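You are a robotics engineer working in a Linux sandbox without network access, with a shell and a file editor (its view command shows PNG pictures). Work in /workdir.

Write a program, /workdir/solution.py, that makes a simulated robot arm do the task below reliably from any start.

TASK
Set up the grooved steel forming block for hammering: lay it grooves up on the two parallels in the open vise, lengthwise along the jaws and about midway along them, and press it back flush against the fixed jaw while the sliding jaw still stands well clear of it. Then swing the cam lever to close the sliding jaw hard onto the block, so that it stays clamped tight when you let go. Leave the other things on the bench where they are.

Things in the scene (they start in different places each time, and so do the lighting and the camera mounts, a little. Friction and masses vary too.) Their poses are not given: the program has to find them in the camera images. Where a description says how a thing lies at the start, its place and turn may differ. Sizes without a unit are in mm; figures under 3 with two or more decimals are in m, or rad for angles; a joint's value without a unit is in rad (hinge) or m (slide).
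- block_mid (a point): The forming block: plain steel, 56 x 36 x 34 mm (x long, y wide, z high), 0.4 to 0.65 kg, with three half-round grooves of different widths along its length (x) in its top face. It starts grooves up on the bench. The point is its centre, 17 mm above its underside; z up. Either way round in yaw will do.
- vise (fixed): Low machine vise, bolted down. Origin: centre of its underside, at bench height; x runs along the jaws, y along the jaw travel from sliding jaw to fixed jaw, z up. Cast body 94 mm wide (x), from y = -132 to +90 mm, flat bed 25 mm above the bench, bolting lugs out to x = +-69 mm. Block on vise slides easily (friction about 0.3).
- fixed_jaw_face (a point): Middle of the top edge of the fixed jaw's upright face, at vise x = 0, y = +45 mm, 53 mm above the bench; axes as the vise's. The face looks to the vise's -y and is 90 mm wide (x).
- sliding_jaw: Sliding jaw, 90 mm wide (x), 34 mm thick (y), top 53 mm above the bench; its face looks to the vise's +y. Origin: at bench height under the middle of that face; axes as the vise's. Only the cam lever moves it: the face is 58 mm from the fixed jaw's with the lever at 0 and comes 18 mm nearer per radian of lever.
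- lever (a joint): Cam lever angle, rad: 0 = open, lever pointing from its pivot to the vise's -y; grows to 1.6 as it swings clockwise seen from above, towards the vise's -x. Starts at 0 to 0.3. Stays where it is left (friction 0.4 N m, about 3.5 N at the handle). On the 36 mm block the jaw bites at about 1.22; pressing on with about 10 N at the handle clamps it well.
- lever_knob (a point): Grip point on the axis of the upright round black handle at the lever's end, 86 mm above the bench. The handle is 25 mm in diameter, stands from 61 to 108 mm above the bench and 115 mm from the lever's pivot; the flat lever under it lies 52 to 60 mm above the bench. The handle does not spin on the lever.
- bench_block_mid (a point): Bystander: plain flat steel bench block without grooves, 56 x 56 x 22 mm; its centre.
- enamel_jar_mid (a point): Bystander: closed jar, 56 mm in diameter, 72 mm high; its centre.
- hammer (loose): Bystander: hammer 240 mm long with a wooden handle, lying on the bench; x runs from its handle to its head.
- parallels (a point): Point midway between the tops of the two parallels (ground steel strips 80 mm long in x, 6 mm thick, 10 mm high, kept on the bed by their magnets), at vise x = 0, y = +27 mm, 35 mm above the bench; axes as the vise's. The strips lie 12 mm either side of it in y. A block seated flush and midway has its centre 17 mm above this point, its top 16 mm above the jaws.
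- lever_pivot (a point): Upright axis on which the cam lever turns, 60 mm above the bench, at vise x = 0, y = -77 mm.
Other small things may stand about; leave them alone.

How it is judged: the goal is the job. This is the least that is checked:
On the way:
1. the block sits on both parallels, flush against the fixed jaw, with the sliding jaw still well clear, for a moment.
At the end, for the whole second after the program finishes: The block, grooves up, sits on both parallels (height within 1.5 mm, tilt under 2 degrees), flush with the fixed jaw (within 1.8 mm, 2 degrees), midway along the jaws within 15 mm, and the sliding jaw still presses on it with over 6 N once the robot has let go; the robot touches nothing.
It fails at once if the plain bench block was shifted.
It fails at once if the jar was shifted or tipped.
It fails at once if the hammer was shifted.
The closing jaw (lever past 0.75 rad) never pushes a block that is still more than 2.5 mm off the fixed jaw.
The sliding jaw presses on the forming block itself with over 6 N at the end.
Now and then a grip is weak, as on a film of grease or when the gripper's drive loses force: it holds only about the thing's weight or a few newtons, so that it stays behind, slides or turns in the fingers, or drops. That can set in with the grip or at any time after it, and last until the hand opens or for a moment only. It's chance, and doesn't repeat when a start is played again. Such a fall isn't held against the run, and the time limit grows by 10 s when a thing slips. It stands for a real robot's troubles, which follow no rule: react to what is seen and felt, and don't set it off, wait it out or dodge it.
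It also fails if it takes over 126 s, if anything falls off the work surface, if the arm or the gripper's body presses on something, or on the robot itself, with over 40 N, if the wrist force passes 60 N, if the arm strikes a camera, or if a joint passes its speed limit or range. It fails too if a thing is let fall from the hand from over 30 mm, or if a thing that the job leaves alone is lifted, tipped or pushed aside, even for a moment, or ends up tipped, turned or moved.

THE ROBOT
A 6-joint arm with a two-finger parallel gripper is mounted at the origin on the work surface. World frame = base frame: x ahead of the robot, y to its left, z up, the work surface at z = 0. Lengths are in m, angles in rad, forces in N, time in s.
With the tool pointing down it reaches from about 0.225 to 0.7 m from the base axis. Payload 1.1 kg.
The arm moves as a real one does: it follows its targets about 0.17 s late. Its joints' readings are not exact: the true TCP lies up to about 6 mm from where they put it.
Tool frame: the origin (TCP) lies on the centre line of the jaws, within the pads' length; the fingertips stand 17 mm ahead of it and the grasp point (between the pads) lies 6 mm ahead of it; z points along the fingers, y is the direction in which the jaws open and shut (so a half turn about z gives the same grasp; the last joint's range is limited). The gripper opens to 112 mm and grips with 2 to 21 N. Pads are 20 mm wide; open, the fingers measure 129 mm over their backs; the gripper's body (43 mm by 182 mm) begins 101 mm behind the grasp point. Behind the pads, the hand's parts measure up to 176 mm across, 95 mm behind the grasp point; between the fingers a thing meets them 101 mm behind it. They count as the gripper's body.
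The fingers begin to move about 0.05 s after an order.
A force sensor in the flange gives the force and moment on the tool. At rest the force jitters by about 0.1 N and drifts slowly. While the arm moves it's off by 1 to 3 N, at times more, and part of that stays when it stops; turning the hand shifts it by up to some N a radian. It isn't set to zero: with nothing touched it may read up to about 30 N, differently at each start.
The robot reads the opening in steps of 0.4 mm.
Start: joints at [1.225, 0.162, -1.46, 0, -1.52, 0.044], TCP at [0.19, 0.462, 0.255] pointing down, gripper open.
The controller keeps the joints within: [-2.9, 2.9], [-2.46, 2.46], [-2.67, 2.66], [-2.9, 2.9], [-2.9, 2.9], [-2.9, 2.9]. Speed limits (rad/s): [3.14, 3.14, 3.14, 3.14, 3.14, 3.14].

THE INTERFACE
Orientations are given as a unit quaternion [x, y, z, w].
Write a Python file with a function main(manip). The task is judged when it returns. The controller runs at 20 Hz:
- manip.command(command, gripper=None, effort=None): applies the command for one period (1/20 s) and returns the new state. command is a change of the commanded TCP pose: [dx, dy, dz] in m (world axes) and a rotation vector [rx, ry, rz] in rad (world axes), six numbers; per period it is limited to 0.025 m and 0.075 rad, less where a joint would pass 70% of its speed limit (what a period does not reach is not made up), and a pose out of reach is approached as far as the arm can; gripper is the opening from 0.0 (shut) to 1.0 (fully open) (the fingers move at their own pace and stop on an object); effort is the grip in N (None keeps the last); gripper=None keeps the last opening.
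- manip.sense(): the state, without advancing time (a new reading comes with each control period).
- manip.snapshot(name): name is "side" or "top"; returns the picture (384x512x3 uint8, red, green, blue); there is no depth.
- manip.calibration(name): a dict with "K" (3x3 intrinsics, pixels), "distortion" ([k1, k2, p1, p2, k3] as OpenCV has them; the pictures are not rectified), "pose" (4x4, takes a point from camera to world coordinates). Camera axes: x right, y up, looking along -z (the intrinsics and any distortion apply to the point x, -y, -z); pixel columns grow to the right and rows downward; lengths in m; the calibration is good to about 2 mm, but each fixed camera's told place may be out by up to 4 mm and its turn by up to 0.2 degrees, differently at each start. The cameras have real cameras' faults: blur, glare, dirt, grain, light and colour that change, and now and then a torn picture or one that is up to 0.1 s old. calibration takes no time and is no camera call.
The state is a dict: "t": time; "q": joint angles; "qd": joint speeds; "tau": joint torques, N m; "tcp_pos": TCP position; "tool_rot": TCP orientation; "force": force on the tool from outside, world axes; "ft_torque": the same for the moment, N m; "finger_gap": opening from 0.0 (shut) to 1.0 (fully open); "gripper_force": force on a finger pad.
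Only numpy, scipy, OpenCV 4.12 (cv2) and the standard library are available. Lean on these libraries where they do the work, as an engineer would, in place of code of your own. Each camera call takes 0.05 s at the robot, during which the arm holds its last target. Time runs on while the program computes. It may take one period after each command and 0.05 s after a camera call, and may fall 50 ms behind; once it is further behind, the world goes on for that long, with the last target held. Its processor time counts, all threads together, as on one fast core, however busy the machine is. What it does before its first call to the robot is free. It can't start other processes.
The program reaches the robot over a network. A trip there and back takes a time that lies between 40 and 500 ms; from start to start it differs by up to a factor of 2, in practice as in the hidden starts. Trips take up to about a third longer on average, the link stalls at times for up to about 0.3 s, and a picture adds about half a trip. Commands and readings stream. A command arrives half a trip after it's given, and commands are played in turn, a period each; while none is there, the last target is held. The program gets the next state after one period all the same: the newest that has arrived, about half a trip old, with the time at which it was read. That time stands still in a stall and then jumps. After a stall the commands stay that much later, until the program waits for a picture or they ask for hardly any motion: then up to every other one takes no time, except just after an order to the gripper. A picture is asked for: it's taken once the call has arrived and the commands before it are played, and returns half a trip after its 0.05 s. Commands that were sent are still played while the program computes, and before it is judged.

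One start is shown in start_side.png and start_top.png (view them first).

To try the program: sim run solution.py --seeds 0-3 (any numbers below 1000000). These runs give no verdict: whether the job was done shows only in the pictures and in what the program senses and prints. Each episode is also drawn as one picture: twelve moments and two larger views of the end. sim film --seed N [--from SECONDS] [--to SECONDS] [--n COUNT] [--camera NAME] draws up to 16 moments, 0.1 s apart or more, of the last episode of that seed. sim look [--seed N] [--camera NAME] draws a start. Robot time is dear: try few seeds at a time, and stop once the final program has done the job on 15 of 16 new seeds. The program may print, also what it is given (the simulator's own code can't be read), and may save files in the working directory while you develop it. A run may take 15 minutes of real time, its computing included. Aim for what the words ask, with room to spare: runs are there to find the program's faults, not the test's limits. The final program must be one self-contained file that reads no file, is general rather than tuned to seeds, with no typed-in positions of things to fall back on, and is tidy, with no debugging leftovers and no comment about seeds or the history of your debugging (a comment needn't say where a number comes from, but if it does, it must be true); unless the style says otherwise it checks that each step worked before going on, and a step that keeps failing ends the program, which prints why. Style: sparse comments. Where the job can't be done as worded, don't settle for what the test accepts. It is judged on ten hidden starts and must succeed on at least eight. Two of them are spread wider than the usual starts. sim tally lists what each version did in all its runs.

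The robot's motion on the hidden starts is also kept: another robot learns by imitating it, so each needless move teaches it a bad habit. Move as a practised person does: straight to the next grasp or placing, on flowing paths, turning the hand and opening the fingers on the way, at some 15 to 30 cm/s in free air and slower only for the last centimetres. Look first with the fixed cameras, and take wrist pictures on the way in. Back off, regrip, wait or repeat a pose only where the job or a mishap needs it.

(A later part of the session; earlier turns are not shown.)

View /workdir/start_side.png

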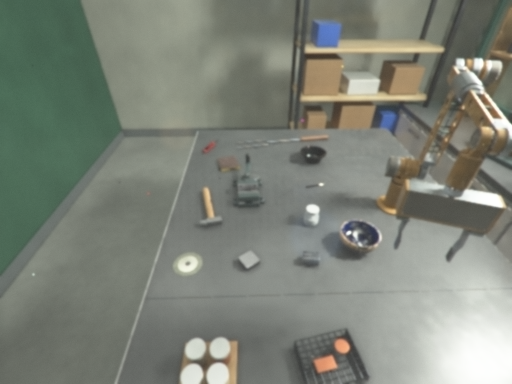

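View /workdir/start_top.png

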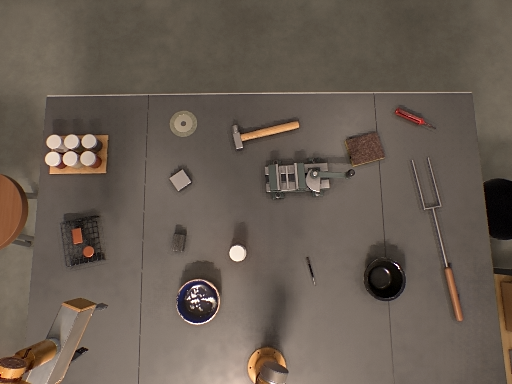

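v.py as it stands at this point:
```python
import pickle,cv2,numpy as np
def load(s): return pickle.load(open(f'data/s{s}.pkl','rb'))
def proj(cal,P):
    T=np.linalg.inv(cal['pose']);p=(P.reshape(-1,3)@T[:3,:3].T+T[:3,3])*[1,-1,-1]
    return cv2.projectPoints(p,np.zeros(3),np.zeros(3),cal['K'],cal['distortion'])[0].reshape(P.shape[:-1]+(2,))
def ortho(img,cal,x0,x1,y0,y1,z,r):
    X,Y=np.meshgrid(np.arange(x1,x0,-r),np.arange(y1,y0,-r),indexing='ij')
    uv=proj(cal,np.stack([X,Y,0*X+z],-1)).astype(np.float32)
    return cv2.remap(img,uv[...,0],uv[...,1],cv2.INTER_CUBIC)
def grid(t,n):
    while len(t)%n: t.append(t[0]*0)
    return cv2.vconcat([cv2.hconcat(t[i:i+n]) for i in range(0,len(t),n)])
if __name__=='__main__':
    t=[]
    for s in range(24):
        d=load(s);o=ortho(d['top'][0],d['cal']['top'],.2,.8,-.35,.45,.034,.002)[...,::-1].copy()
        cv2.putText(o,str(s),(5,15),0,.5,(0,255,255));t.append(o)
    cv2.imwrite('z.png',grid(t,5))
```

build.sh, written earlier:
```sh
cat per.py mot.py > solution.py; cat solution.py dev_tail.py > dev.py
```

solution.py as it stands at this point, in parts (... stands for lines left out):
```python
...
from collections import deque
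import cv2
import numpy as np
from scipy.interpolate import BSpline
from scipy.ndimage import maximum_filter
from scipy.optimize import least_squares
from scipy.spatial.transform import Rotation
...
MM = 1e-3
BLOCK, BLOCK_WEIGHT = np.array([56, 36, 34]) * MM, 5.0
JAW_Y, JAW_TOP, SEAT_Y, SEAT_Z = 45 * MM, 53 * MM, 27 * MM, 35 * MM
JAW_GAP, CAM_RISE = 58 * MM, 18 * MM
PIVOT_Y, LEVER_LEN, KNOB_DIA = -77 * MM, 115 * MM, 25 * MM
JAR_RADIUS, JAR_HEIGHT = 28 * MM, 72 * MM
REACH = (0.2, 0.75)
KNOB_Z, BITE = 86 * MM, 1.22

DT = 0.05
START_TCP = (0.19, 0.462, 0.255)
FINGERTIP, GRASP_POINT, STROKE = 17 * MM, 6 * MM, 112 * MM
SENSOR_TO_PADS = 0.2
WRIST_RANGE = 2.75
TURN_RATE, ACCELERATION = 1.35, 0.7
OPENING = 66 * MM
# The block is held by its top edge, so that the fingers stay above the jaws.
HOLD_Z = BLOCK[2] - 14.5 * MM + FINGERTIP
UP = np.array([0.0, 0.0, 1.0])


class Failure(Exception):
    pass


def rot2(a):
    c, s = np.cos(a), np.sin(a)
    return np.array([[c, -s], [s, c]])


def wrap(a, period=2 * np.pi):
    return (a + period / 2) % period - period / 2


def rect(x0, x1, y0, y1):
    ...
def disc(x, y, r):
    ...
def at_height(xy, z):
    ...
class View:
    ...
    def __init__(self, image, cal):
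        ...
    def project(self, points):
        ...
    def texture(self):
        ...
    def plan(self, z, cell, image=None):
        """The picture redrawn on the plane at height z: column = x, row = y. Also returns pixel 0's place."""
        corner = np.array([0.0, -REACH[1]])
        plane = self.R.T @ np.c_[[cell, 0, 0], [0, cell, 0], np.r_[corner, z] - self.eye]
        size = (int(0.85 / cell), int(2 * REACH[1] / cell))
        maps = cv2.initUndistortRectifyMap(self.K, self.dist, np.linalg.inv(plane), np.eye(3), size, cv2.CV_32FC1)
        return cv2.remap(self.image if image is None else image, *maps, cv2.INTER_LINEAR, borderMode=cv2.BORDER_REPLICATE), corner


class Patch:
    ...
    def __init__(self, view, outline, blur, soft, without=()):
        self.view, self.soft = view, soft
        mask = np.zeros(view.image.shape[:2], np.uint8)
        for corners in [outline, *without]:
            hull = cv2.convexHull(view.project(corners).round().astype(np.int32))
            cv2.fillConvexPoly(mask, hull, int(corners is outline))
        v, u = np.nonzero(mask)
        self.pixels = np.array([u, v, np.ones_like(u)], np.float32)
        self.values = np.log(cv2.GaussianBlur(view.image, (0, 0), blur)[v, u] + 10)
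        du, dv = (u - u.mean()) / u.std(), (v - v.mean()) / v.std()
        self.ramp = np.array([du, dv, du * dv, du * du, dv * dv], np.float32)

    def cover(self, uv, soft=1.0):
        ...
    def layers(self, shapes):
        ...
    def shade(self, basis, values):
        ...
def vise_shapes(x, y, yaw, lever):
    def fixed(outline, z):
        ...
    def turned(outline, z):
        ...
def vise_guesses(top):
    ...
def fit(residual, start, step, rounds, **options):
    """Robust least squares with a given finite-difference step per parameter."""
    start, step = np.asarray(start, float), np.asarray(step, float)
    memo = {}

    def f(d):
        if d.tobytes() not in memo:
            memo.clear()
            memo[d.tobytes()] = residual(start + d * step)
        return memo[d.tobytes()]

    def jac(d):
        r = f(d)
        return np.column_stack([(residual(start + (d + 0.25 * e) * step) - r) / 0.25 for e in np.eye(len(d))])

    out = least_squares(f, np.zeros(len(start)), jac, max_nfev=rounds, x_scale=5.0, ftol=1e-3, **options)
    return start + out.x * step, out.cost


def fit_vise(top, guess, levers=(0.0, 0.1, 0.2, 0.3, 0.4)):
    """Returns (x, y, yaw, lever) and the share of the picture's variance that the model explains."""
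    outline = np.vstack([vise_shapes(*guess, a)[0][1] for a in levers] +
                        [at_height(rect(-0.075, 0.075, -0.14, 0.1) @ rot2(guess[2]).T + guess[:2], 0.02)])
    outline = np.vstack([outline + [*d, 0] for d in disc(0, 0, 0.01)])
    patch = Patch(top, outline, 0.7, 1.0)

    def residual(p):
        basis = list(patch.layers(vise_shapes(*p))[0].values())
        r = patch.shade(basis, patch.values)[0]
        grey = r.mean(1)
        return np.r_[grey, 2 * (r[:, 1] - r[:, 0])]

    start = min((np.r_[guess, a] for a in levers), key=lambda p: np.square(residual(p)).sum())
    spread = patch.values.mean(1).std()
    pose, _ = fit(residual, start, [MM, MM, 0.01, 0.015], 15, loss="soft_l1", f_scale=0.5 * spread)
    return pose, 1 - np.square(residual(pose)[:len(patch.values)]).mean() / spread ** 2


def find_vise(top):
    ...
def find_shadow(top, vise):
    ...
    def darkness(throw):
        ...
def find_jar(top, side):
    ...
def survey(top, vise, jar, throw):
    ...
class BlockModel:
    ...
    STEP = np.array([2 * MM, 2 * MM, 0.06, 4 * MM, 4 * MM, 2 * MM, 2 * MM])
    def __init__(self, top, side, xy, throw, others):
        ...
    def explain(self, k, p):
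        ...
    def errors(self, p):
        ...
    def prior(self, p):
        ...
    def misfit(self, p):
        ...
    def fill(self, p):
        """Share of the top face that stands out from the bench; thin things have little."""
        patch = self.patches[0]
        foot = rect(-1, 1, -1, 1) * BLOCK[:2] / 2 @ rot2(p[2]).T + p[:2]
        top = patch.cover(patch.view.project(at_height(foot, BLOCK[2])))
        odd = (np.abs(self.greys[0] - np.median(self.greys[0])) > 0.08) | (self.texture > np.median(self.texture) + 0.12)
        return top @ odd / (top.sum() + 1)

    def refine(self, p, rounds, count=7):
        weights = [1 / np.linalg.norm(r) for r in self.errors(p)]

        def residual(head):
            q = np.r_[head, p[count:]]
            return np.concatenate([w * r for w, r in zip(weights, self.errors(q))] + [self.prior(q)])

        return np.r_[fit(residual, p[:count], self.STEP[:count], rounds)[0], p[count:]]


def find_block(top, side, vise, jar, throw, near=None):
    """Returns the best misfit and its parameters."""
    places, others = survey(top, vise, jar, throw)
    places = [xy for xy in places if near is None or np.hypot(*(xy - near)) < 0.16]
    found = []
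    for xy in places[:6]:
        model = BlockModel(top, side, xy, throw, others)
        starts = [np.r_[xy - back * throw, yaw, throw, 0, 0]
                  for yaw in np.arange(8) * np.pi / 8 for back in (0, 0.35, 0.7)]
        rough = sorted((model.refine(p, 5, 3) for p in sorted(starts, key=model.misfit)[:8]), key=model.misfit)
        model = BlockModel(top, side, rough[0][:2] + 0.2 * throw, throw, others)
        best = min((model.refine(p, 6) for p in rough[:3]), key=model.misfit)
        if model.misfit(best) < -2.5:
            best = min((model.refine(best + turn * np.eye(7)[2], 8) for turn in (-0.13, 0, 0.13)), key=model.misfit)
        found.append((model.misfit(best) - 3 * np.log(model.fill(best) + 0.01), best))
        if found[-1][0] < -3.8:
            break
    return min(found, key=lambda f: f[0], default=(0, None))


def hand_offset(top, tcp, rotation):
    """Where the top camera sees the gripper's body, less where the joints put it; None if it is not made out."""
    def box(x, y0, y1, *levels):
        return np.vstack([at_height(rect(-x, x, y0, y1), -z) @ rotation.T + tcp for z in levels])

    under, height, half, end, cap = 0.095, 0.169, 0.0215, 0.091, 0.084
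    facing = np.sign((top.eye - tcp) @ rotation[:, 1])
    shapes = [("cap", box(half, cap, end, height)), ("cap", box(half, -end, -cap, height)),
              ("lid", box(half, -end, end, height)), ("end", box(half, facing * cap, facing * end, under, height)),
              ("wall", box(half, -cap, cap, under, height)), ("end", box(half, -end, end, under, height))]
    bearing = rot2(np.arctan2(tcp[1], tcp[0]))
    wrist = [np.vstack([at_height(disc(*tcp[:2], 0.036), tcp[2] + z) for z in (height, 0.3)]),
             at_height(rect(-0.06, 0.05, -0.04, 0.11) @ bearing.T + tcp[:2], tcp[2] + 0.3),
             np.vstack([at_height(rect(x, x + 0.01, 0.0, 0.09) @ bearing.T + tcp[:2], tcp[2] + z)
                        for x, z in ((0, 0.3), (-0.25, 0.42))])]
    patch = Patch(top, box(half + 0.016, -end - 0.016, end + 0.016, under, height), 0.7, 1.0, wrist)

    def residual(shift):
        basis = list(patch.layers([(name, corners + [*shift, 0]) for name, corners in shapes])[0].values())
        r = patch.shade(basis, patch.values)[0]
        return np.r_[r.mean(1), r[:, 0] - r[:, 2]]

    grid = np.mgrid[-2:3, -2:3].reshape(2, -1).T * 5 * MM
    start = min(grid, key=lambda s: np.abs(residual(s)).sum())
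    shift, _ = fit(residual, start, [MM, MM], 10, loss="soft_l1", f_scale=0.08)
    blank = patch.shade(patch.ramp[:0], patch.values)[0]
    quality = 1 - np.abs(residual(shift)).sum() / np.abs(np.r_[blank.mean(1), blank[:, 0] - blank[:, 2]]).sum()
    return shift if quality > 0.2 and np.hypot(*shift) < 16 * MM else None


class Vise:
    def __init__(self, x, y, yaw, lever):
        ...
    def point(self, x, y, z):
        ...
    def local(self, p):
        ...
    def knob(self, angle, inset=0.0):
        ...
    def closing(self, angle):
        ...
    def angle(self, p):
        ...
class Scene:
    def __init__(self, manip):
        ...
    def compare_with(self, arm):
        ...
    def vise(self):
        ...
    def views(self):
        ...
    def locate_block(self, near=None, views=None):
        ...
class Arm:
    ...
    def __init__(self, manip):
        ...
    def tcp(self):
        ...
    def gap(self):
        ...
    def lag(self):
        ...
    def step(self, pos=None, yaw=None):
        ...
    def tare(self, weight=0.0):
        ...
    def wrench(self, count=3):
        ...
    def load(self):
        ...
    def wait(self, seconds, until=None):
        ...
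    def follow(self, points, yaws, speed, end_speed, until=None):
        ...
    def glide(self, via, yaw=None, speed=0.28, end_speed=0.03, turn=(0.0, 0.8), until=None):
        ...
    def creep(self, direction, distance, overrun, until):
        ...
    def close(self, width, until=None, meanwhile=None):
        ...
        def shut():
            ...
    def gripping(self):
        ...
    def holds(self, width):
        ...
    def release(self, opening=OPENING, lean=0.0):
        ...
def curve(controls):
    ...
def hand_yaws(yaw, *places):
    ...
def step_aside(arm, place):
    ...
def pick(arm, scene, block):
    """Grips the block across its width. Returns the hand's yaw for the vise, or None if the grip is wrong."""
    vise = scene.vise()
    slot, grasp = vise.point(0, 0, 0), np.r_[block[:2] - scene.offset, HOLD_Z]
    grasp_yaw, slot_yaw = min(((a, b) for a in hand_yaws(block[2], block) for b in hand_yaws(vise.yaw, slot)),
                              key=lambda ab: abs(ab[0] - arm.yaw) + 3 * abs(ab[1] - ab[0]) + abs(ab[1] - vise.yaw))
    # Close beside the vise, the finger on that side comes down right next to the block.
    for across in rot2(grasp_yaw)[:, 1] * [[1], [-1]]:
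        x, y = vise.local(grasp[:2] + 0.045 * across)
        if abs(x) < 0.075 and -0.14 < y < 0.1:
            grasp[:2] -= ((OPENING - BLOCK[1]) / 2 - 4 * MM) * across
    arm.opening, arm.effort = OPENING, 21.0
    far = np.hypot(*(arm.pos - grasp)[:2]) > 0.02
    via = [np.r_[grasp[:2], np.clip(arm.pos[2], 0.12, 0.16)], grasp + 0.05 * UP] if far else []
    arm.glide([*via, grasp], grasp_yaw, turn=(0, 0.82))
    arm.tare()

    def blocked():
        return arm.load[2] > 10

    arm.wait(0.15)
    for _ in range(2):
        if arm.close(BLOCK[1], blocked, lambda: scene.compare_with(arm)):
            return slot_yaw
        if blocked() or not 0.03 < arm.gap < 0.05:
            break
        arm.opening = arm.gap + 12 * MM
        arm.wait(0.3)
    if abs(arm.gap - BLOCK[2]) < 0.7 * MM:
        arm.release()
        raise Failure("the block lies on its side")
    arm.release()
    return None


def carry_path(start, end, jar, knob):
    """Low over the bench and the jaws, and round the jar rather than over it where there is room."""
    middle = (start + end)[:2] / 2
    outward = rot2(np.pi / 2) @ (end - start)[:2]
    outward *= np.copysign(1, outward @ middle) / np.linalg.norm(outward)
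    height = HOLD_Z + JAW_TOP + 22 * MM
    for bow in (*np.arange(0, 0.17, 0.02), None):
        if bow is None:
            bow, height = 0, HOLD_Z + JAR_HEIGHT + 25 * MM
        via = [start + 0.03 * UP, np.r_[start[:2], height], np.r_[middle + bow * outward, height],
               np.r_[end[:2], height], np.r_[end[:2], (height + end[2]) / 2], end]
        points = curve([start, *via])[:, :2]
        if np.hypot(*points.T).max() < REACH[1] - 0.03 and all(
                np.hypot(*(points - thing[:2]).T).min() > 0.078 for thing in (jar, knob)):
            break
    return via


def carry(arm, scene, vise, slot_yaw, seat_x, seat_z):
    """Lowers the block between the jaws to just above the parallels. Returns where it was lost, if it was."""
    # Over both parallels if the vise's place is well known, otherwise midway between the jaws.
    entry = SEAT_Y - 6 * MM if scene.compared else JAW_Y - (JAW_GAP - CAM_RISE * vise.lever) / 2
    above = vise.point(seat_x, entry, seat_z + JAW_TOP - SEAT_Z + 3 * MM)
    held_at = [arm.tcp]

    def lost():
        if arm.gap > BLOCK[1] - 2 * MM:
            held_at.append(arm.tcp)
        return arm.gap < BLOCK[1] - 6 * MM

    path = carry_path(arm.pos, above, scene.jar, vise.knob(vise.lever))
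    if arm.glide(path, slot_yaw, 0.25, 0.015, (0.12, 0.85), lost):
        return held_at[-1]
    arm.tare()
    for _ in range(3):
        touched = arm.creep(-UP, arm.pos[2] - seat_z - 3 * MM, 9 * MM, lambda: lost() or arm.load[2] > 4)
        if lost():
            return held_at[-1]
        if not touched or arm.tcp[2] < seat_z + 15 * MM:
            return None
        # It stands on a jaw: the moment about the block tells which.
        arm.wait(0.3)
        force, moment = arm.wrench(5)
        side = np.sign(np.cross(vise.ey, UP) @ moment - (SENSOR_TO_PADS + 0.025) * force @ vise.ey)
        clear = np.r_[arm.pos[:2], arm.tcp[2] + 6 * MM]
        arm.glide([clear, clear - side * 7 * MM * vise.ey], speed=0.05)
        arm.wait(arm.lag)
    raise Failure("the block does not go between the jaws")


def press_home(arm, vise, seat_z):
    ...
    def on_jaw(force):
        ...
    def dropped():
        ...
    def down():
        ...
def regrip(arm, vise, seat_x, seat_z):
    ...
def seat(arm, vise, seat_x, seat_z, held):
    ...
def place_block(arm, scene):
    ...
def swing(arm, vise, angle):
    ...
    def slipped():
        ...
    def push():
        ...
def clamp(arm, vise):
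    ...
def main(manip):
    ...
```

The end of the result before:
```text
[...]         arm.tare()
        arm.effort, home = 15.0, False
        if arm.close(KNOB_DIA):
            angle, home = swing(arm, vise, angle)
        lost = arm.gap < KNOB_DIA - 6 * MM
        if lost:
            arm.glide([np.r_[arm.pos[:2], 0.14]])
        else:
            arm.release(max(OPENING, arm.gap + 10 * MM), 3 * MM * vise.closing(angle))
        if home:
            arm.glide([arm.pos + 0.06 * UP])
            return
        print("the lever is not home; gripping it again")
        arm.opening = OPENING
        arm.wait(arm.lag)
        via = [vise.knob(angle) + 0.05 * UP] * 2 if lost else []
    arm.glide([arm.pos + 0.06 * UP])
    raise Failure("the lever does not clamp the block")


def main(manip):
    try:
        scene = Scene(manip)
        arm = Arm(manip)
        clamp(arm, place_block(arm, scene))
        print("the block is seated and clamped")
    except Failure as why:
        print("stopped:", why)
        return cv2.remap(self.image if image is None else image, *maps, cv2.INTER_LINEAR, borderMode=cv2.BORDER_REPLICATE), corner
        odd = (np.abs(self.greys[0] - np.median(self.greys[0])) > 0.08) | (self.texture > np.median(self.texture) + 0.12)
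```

```bash
cd /workdir; python3 - <<'E'
def rep(a,b):
    global s
    assert s.count(a)==1,(a,s.count(a))
    s=s.replace(a,b)
s=open('per.py').read()
rep("        return cv2.remap(self.image if image is None else image, *maps,","        image = self.image if image is None else image\n        return cv2.remap(image, *maps,")
rep("        odd = (np.abs(self.greys[0] - np.median(self.greys[0])) > 0.08) | (self.texture > np.median(self.texture) + 0.12)","        grey, texture = (a - np.median(a) for a in (self.greys[0], self.texture))\n        odd = (np.abs(grey) > 0.08) | (texture > 0.12)")
rep("Robust least squares","Least squares")
rep("return start + out.x * step, out.cost","return start + out.x * step")
rep("pose, _ = fit(","pose = fit(");rep("shift, _ = fit(","shift = fit(");rep("self.STEP[:count], rounds)[0]","self.STEP[:count], rounds)")
rep("KNOB_Z, BITE = 86 * MM","KNOB_Z, BITE = 90 * MM")
rep("by its top edge,","by its upper part,")
rep("        v, u = np.nonzero(mask)\n","        v, u = np.nonzero(mask)\n        if len(u) < 100:\n            raise OutOfSight(\"a thing to be measured is out of the camera's sight\")\n")
rep("class Failure(Exception):\n    pass\n","class Failure(Exception):\n    pass\n\n\nclass OutOfSight(Failure):\n    pass\n")
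a=s.index("def find_block");b=s.index("def hand_offset")
s=s[:a]+'''def fit_block(top, side, xy, throw, others):
    model = BlockModel(top, side, xy, throw, others)
    starts = [np.r_[xy - back * throw, yaw, throw, 0, 0] for yaw in np.arange(8) * np.pi / 8 for back in (0, 0.35, 0.7)]
    rough = sorted((model.refine(p, 5, 3) for p in sorted(starts, key=model.misfit)[:8]), key=model.misfit)
    model = BlockModel(top, side, rough[0][:2] + 0.2 * throw, throw, others)
    best = min((model.refine(p, 6) for p in rough[:3]), key=model.misfit)
    if model.misfit(best) < -2.5:
        best = min((model.refine(best + turn * np.eye(7)[2], 8) for turn in (-0.13, 0, 0.13)), key=model.misfit)
    return model.misfit(best) - 3 * np.log(model.fill(best) + 0.01), best


def find_block(top, side, vise, jar, throw, near=None):
    """Returns the best misfit and its parameters."""
    places, others = survey(top, vise, jar, throw)
    places = [xy for xy in places if near is None or np.hypot(*(xy - near)) < 0.16]
    found = []
    for xy in places[:7]:
        try:
            found.append(fit_block(top, side, xy, throw, others))
        except OutOfSight:
            continue
        if found[-1][0] < -3.6:
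            break
    return min(found, key=lambda f: f[0], default=(0, None))


'''+s[b:]
open('per.py','w').write(s)
s=open('mot.py').read()
rep("if far else []\n","if far else []\n    if not far:\n        arm.wait(1.5, lambda: arm.gap > OPENING - 10 * MM)\n")
a=s.index("    height = HOLD_Z + JAW_TOP + 22");b=s.index("def carry(")
s=s[:a]+'''    height = HOLD_Z + JAW_TOP + 22 * MM
    for bow in sorted(np.arange(-4, 9) * 0.02, key=abs):
        via = [start + 0.03 * UP, np.r_[start[:2], height], np.r_[middle + bow * outward, height],
               np.r_[end[:2], height], np.r_[end[:2], (height + end[2]) / 2], end]
        points = curve([start, *via])[:, :2]
        if np.hypot(*points.T).max() < REACH[1] - 0.03 and all(
                np.hypot(*(points - thing[:2]).T).min() > 0.08 for thing in (jar, knob)):
            return via
    height = HOLD_Z + JAR_HEIGHT + 25 * MM
    return [start + 0.05 * UP, *[np.r_[p[:2], height] for p in (start, start, end, end)], end]


'''+s[b:]
open('mot.py','w').write(s)
E
sh build.sh; awk 'length>120' solution.py; cat > t3.py <<'E'
from solution import *
import v
VP=np.load('vp.npy')
for s in range(24):
    d=v.load(s);V=[View(np.mean(d[n],0),d['cal'][n]) for n in('top','side')]
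    p,q=find_vise(V[0]);jar=find_jar(*V);m,b=find_block(*V,p,jar,find_shadow(V[0],p))
    vi=Vise(*p);st=np.r_[b[:2],HOLD_Z];via=carry_path(st,vi.point(0,.021,.093),jar,vi.knob(p[3]));P=curve([st,*via])
    dj=np.hypot(*(P[:,:2]-jar).T)
    print(s,round(np.abs(p-VP[s]).max(),4),round(m,1),b[:3].round(3),'h',P[:,2].max().round(3),'jar',dj.min().round(3),'len',(np.linalg.norm(np.diff(P[:,:2],axis=0),axis=1).sum()/np.hypot(*(P[0]-P[-1])[:2])).round(2))
E
OMP_NUM_THREADS=1 python3 t3.py; sim run solution.py --seeds 100-107
```

```text
0 0.0 -4.8 [0.485 0.433 0.45 ] h 0.111 jar 0.175 len 1.0
1 0.0 -4.4 [0.462 0.217 0.766] h 0.111 jar 0.139 len 1.0
2 0.0 -4.6 [0.484 0.343 0.041] h 0.111 jar 0.088 len 1.0
3 0.0 -4.8 [0.426 0.333 2.968] h 0.111 jar 0.088 len 1.0
4 0.0 -4.9 [0.489 0.371 1.792] h 0.111 jar 0.089 len 1.0
5 0.0 -4.1 [0.362 0.355 1.844] h 0.111 jar 0.086 len 1.0
6 0.0 -4.5 [0.539 0.192 1.822] h 0.111 jar 0.138 len 1.0
7 0.0065 -3.8 [0.447 0.408 1.462] h 0.111 jar 0.145 len 1.0
8 0.0003 -4.7 [0.492 0.235 0.459] h 0.111 jar 0.177 len 1.0
9 0.0 -3.0 [0.554 0.328 0.154] h 0.111 jar 0.118 len 1.0
10 0.0027 -4.6 [0.438 0.186 1.15 ] h 0.111 jar 0.09 len 1.0
11 0.0 -5.0 [0.371 0.387 1.879] h 0.111 jar 0.088 len 1.0
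12 0.0 -5.9 [0.497 0.336 2.069] h 0.111 jar 0.157 len 1.0
13 0.0 -3.4 [0.32  0.341 2.374] h 0.111 jar 0.086 len 1.0
14 0.0 -5.0 [0.377 0.196 2.66 ] h 0.134 jar 0.029 len 1.0
15 0.0 -5.5 [0.552 0.207 0.187] h 0.111 jar 0.192 len 1.0
16 0.0002 -4.3 [0.459 0.286 0.143] h 0.111 jar 0.125 len 1.0
17 0.0075 -4.0 [0.417 0.196 2.273] h 0.111 jar 0.083 len 1.03
18 0.0 -5.2 [0.441 0.248 0.47 ] h 0.111 jar 0.097 len 1.0
19 0.0 -4.9 [0.447 0.406 2.59 ] h 0.111 jar 0.145 len 1.0
20 0.0003 -5.7 [0.42  0.331 1.502] h 0.111 jar 0.085 len 1.0
21 0.0 -4.1 [0.517 0.307 0.547] h 0.111 jar 0.171 len 1.0
22 0.0 -4.6 [0.452 0.404 0.917] h 0.111 jar 0.209 len 1.0
23 0.0 -5.1 [0.571 0.245 0.195] h 0.111 jar 0.217 len 1.0
seed 100: ran (27.26 s, 1.23 s of it while the program computed)
  peaks (forces smoothed over 0.04 s; joint_speed as a share of its limit): {'wrist_N': 13.98, 'joint_speed': 0.54}
  printed:
    the block is seated and clamped
seed 101: ran (25.57 s, 1.02 s of it while the program computed)
  peaks (forces smoothed over 0.04 s; joint_speed as a share of its limit): {'wrist_N': 16.36, 'joint_speed': 0.54}
  printed:
    the block is seated and clamped
seed 102: ran (23.02 s, 1.53 s of it while the program computed)
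  peaks (forces smoothed over 0.04 s; joint_speed as a share of its limit): {'wrist_N': 19.7, 'joint_speed': 0.55}
  printed:
    the block is seated and clamped
seed 103: ran (23.87 s, 2.05 s of it while the program computed)
  peaks (forces smoothed over 0.04 s; joint_speed as a share of its limit): {'wrist_N': 23.39, 'joint_speed': 0.53}
  printed:
    the block is seated and clamped
seed 104: ran (24.23 s, 1.12 s of it while the program computed)
  peaks (forces smoothed over 0.04 s; joint_speed as a share of its limit): {'wrist_N': 18.41, 'joint_speed': 0.53}
  printed:
    the block is seated and clamped
seed 105: ran (24.16 s, 1.06 s of it while the program computed)
  peaks (forces smoothed over 0.04 s; joint_speed as a share of its limit): {'wrist_N': 18.22, 'joint_speed': 0.54}
  printed:
    the block is seated and clamped
seed 106: ran (22.05 s, 0.97 s of it while the program computed)
  peaks (forces smoothed over 0.04 s; joint_speed as a share of its limit): {'wrist_N': 18.6, 'joint_speed': 0.55}
  printed:
    the block is seated and clamped
seed 107: ran (25.6 s, 1.09 s of it while the program computed)
  peaks (forces smoothed over 0.04 s; joint_speed as a share of its limit): {'wrist_N': 16.86, 'joint_speed': 0.52}
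  printed:
    the block is seated and clamped
seed 100 drawn, picture: /workdir/pics/film_59_100.png
seed 101 drawn, picture: /workdir/pics/film_59_101.png
seed 102 drawn, picture: /workdir/pics/film_59_102.png
seed 103 drawn, picture: /workdir/pics/film_59_103.png
seed 104 drawn, picture: /workdir/pics/film_59_104.png
seed 105 drawn, picture: /workdir/pics/film_59_105.png
seed 106 drawn, picture: /workdir/pics/film_59_106.png
seed 107 drawn, picture: /workdir/pics/film_59_107.png
8 run
```

```bash
cd /workdir; sim run solution.py --seeds 108-115 | grep -v drawn; cat > ends.py <<'E'
import cv2,glob,sys,v
t=[]
for s in sys.argv[1:]:
    im=cv2.imread(sorted(glob.glob(f'pics/film_*_{s}.png'))[-1])[675:,:600]
    o=cv2.resize(im[135:310,170:400],None,fx=2.15,fy=2.15,interpolation=2);cv2.putText(o,s,(5,20),0,.7,(0,255,255));t.append(o)
cv2.imwrite('z.png',v.grid(t,4))
E
python3 ends.py $(seq 100 115)
```

View /workdir/z.png

```text
seed 108: ran (23.81 s, 1.11 s of it while the program computed)
  peaks (forces smoothed over 0.04 s; joint_speed as a share of its limit): {'wrist_N': 17.47, 'joint_speed': 0.53}
  printed:
    the block is seated and clamped
seed 109: ran (22.82 s, 1.06 s of it while the program computed)
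  peaks (forces smoothed over 0.04 s; joint_speed as a share of its limit): {'wrist_N': 15.5, 'joint_speed': 0.53}
  printed:
    the block is seated and clamped
seed 110: ran (22.42 s, 1.07 s of it while the program computed)
  peaks (forces smoothed over 0.04 s; joint_speed as a share of its limit): {'wrist_N': 15.91, 'joint_speed': 0.54}
  printed:
    the block is seated and clamped
seed 111: ran (24.81 s, 1.08 s of it while the program computed)
  peaks (forces smoothed over 0.04 s; joint_speed as a share of its limit): {'wrist_N': 18.12, 'joint_speed': 0.55}
  printed:
    the block is seated and clamped
seed 112: ran (21.76 s, 1.07 s of it while the program computed)
  peaks (forces smoothed over 0.04 s; joint_speed as a share of its limit): {'wrist_N': 16.33, 'joint_speed': 0.52}
  printed:
    the block is seated and clamped
seed 113: ran (26.94 s, 1.01 s of it while the program computed)
  peaks (forces smoothed over 0.04 s; joint_speed as a share of its limit): {'wrist_N': 20.85, 'joint_speed': 0.52}
  printed:
    the block is seated and clamped
seed 114: ran (22.15 s, 0.98 s of it while the program computed)
  peaks (forces smoothed over 0.04 s; joint_speed as a share of its limit): {'wrist_N': 15.63, 'joint_speed': 0.53}
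  printed:
    the block is seated and clamped
seed 115: ran (26.82 s, 2.91 s of it while the program computed)
  peaks (forces smoothed over 0.04 s; joint_speed as a share of its limit): {'wrist_N': 20.71, 'joint_speed': 0.53}
  printed:
    the block is seated and clamped
8 run
```

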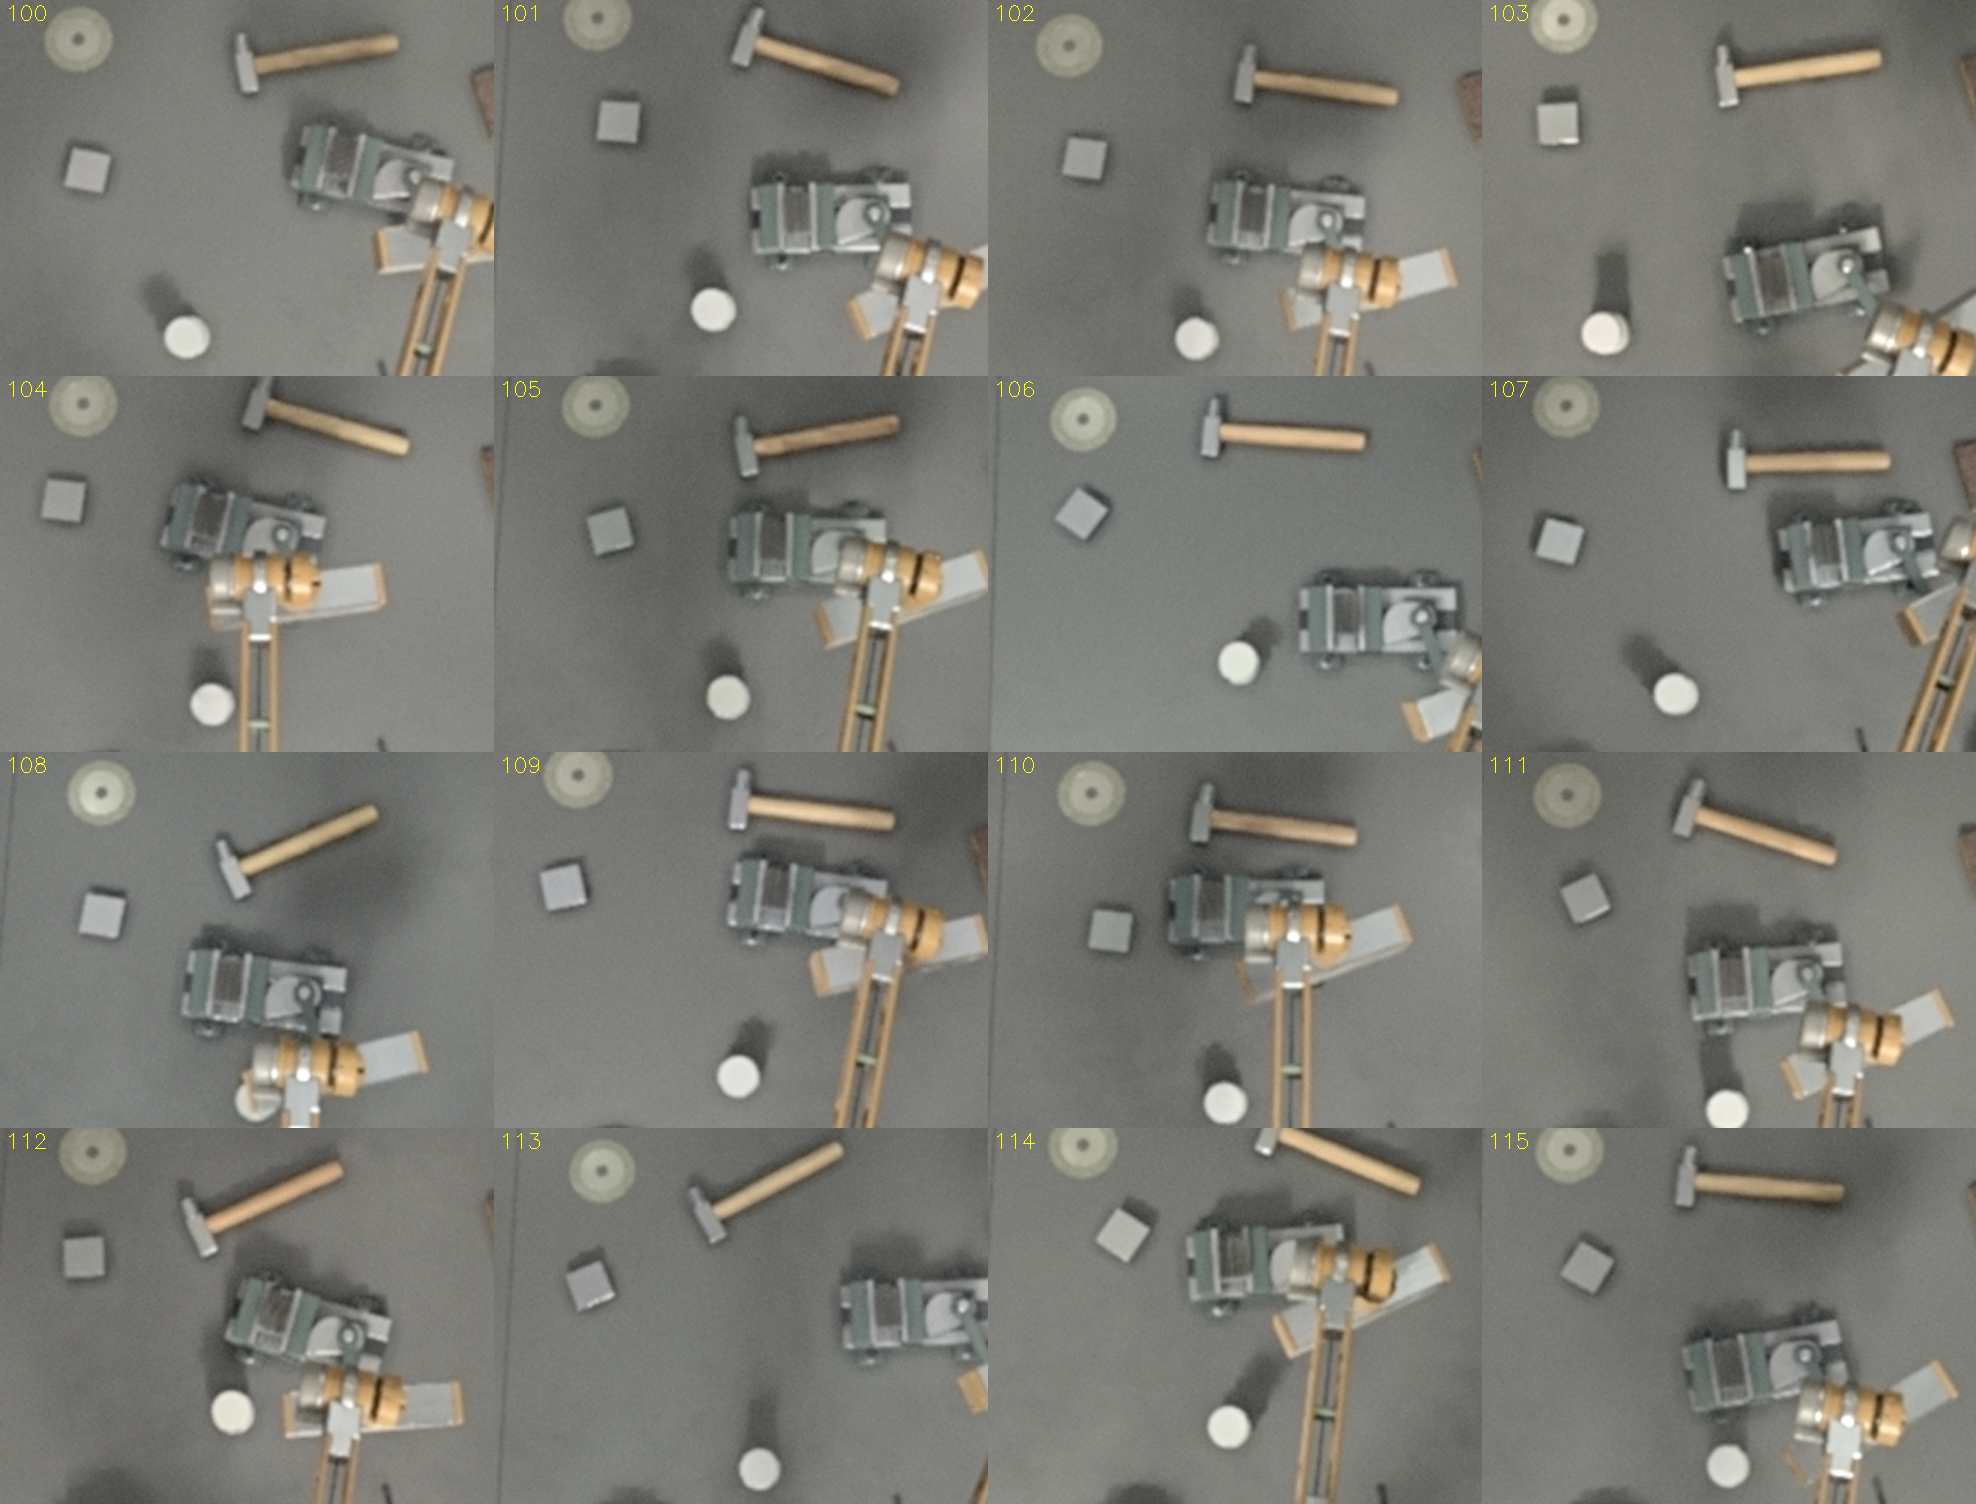

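```bash
cd /workdir; python3 - <<'E'
import cv2,glob,v,numpy as np
t=[]
C={100:(345,165),101:(797-494,210),102:(1252-988,212),103:(1773-1482,280),104:(208,520-376),105:(772-494,545-376),106:(1345-988,615-376),107:(1827-1482,553-376),108:(228,980-752),109:(772-494,897-752),110:(1213-988,910-752),111:(1735-1482,980-752),112:(272,1315-1128),113:(885-494,1312-1128),114:(1233-988,1258-1128),115:(1728-1482,1363-1128)}
for s,(u,w) in C.items():
    im=cv2.imread(sorted(glob.glob(f'pics/film_*_{s}.png'))[-1])[675:,:600];u=int(170+u/2.15);w=int(135+w/2.15)
    o=cv2.convertScaleAbs(cv2.resize(im[w-24:w+24,u-20:u+20],None,fx=6,fy=6,interpolation=2),alpha=1.8,beta=-70);cv2.putText(o,str(s),(5,20),0,.7,(0,255,255));t.append(o)
cv2.imwrite('z.png',v.grid(t,8))
E
sim film --seed 108 --camera top --n 8; sim film --seed 112 --camera top --n 8; sim tally | tail -8; ls pics | grep part
```

View /workdir/z.png

```text
picture: /workdir/pics/part_1_108.png
picture: /workdir/pics/part_2_112.png
version 12, devi.py: 1 runs, on seeds 17; peak wrist force 15 N, highest fall 3 mm, largest shift of a thing to be left alone 0 mm
version 13, devi.py: 1 runs, on seeds 16; peak wrist force 18 N, highest fall 0 mm, largest shift of a thing to be left alone 0 mm
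version 14, devi.py: 1 runs, on seeds 18; peak wrist force 27 N, highest fall 0 mm, largest shift of a thing to be left alone 0 mm
version 15, devi.py: 1 runs, on seeds 19; peak wrist force 19 N, highest fall 37 mm, largest shift of a thing to be left alone 0 mm
version 16, devi.py: 1 runs, on seeds 20; peak wrist force 23 N, highest fall 42 mm, largest shift of a thing to be left alone 0 mm
version 17, devi.py: 1 runs, on seeds 22; peak wrist force 42 N, highest fall 49 mm, largest shift of a thing to be left alone 0 mm
version 18, devi.py: 1 runs, on seeds 22; peak wrist force 20 N, highest fall 49 mm, largest shift of a thing to be left alone 0 mm
version 19, solution.py as it stands: 16 runs, on seeds 100-115; peak wrist force 23 N, highest fall 0 mm, largest shift of a thing to be left alone 0 mm
part_0_14.png
part_1_108.png
part_2_112.png
```

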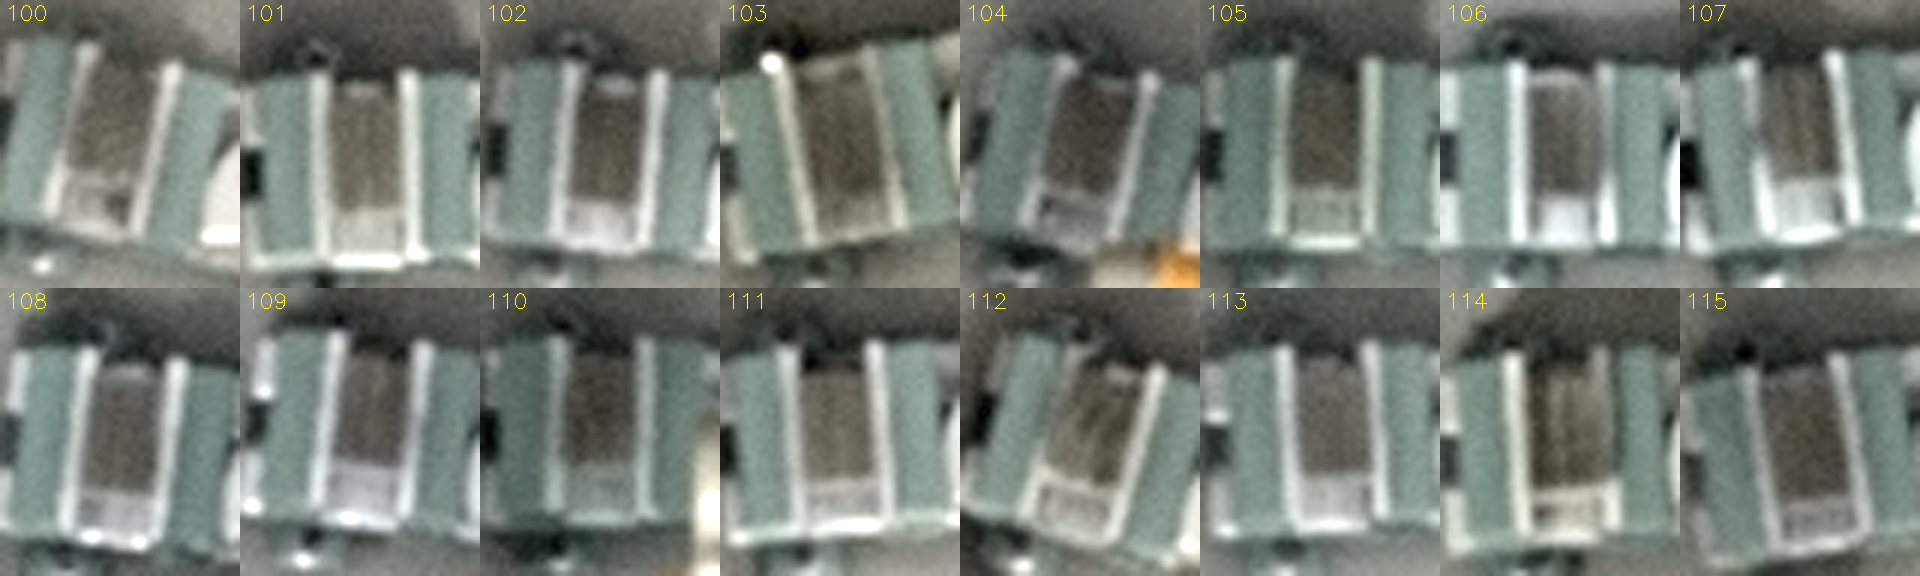

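```bash
cd /workdir; sim tally; grep -n -i -e seed -e debug -e 'open(' -e pickle solution.py; wc -l solution.py
```

```text
versions 1-7: 40 runs
version 8, devi.py: 1 runs, on seeds 14; peak wrist force 17 N, highest fall 6 mm, largest shift of a thing to be left alone 0 mm
version 9, devi.py: 1 runs, on seeds 15; peak wrist force 16 N, highest fall 0 mm, largest shift of a thing to be left alone 0 mm
version 10, devi.py: 1 runs, on seeds 16; peak wrist force 16 N, highest fall 0 mm, largest shift of a thing to be left alone 0 mm
version 11, devi.py: 1 runs, on seeds 14; peak wrist force 23 N, highest fall 4 mm, largest shift of a thing to be left alone 0 mm
version 12, devi.py: 1 runs, on seeds 17; peak wrist force 15 N, highest fall 3 mm, largest shift of a thing to be left alone 0 mm
version 13, devi.py: 1 runs, on seeds 16; peak wrist force 18 N, highest fall 0 mm, largest shift of a thing to be left alone 0 mm
version 14, devi.py: 1 runs, on seeds 18; peak wrist force 27 N, highest fall 0 mm, largest shift of a thing to be left alone 0 mm
version 15, devi.py: 1 runs, on seeds 19; peak wrist force 19 N, highest fall 37 mm, largest shift of a thing to be left alone 0 mm
version 16, devi.py: 1 runs, on seeds 20; peak wrist force 23 N, highest fall 42 mm, largest shift of a thing to be left alone 0 mm
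version 17, devi.py: 1 runs, on seeds 22; peak wrist force 42 N, highest fall 49 mm, largest shift of a thing to be left alone 0 mm
version 18, devi.py: 1 runs, on seeds 22; peak wrist force 20 N, highest fall 49 mm, largest shift of a thing to be left alone 0 mm
version 19, solution.py as it stands: 16 runs, on seeds 100-115; peak wrist force 23 N, highest fall 0 mm, largest shift of a thing to be left alone 0 mm
881 solution.py
```

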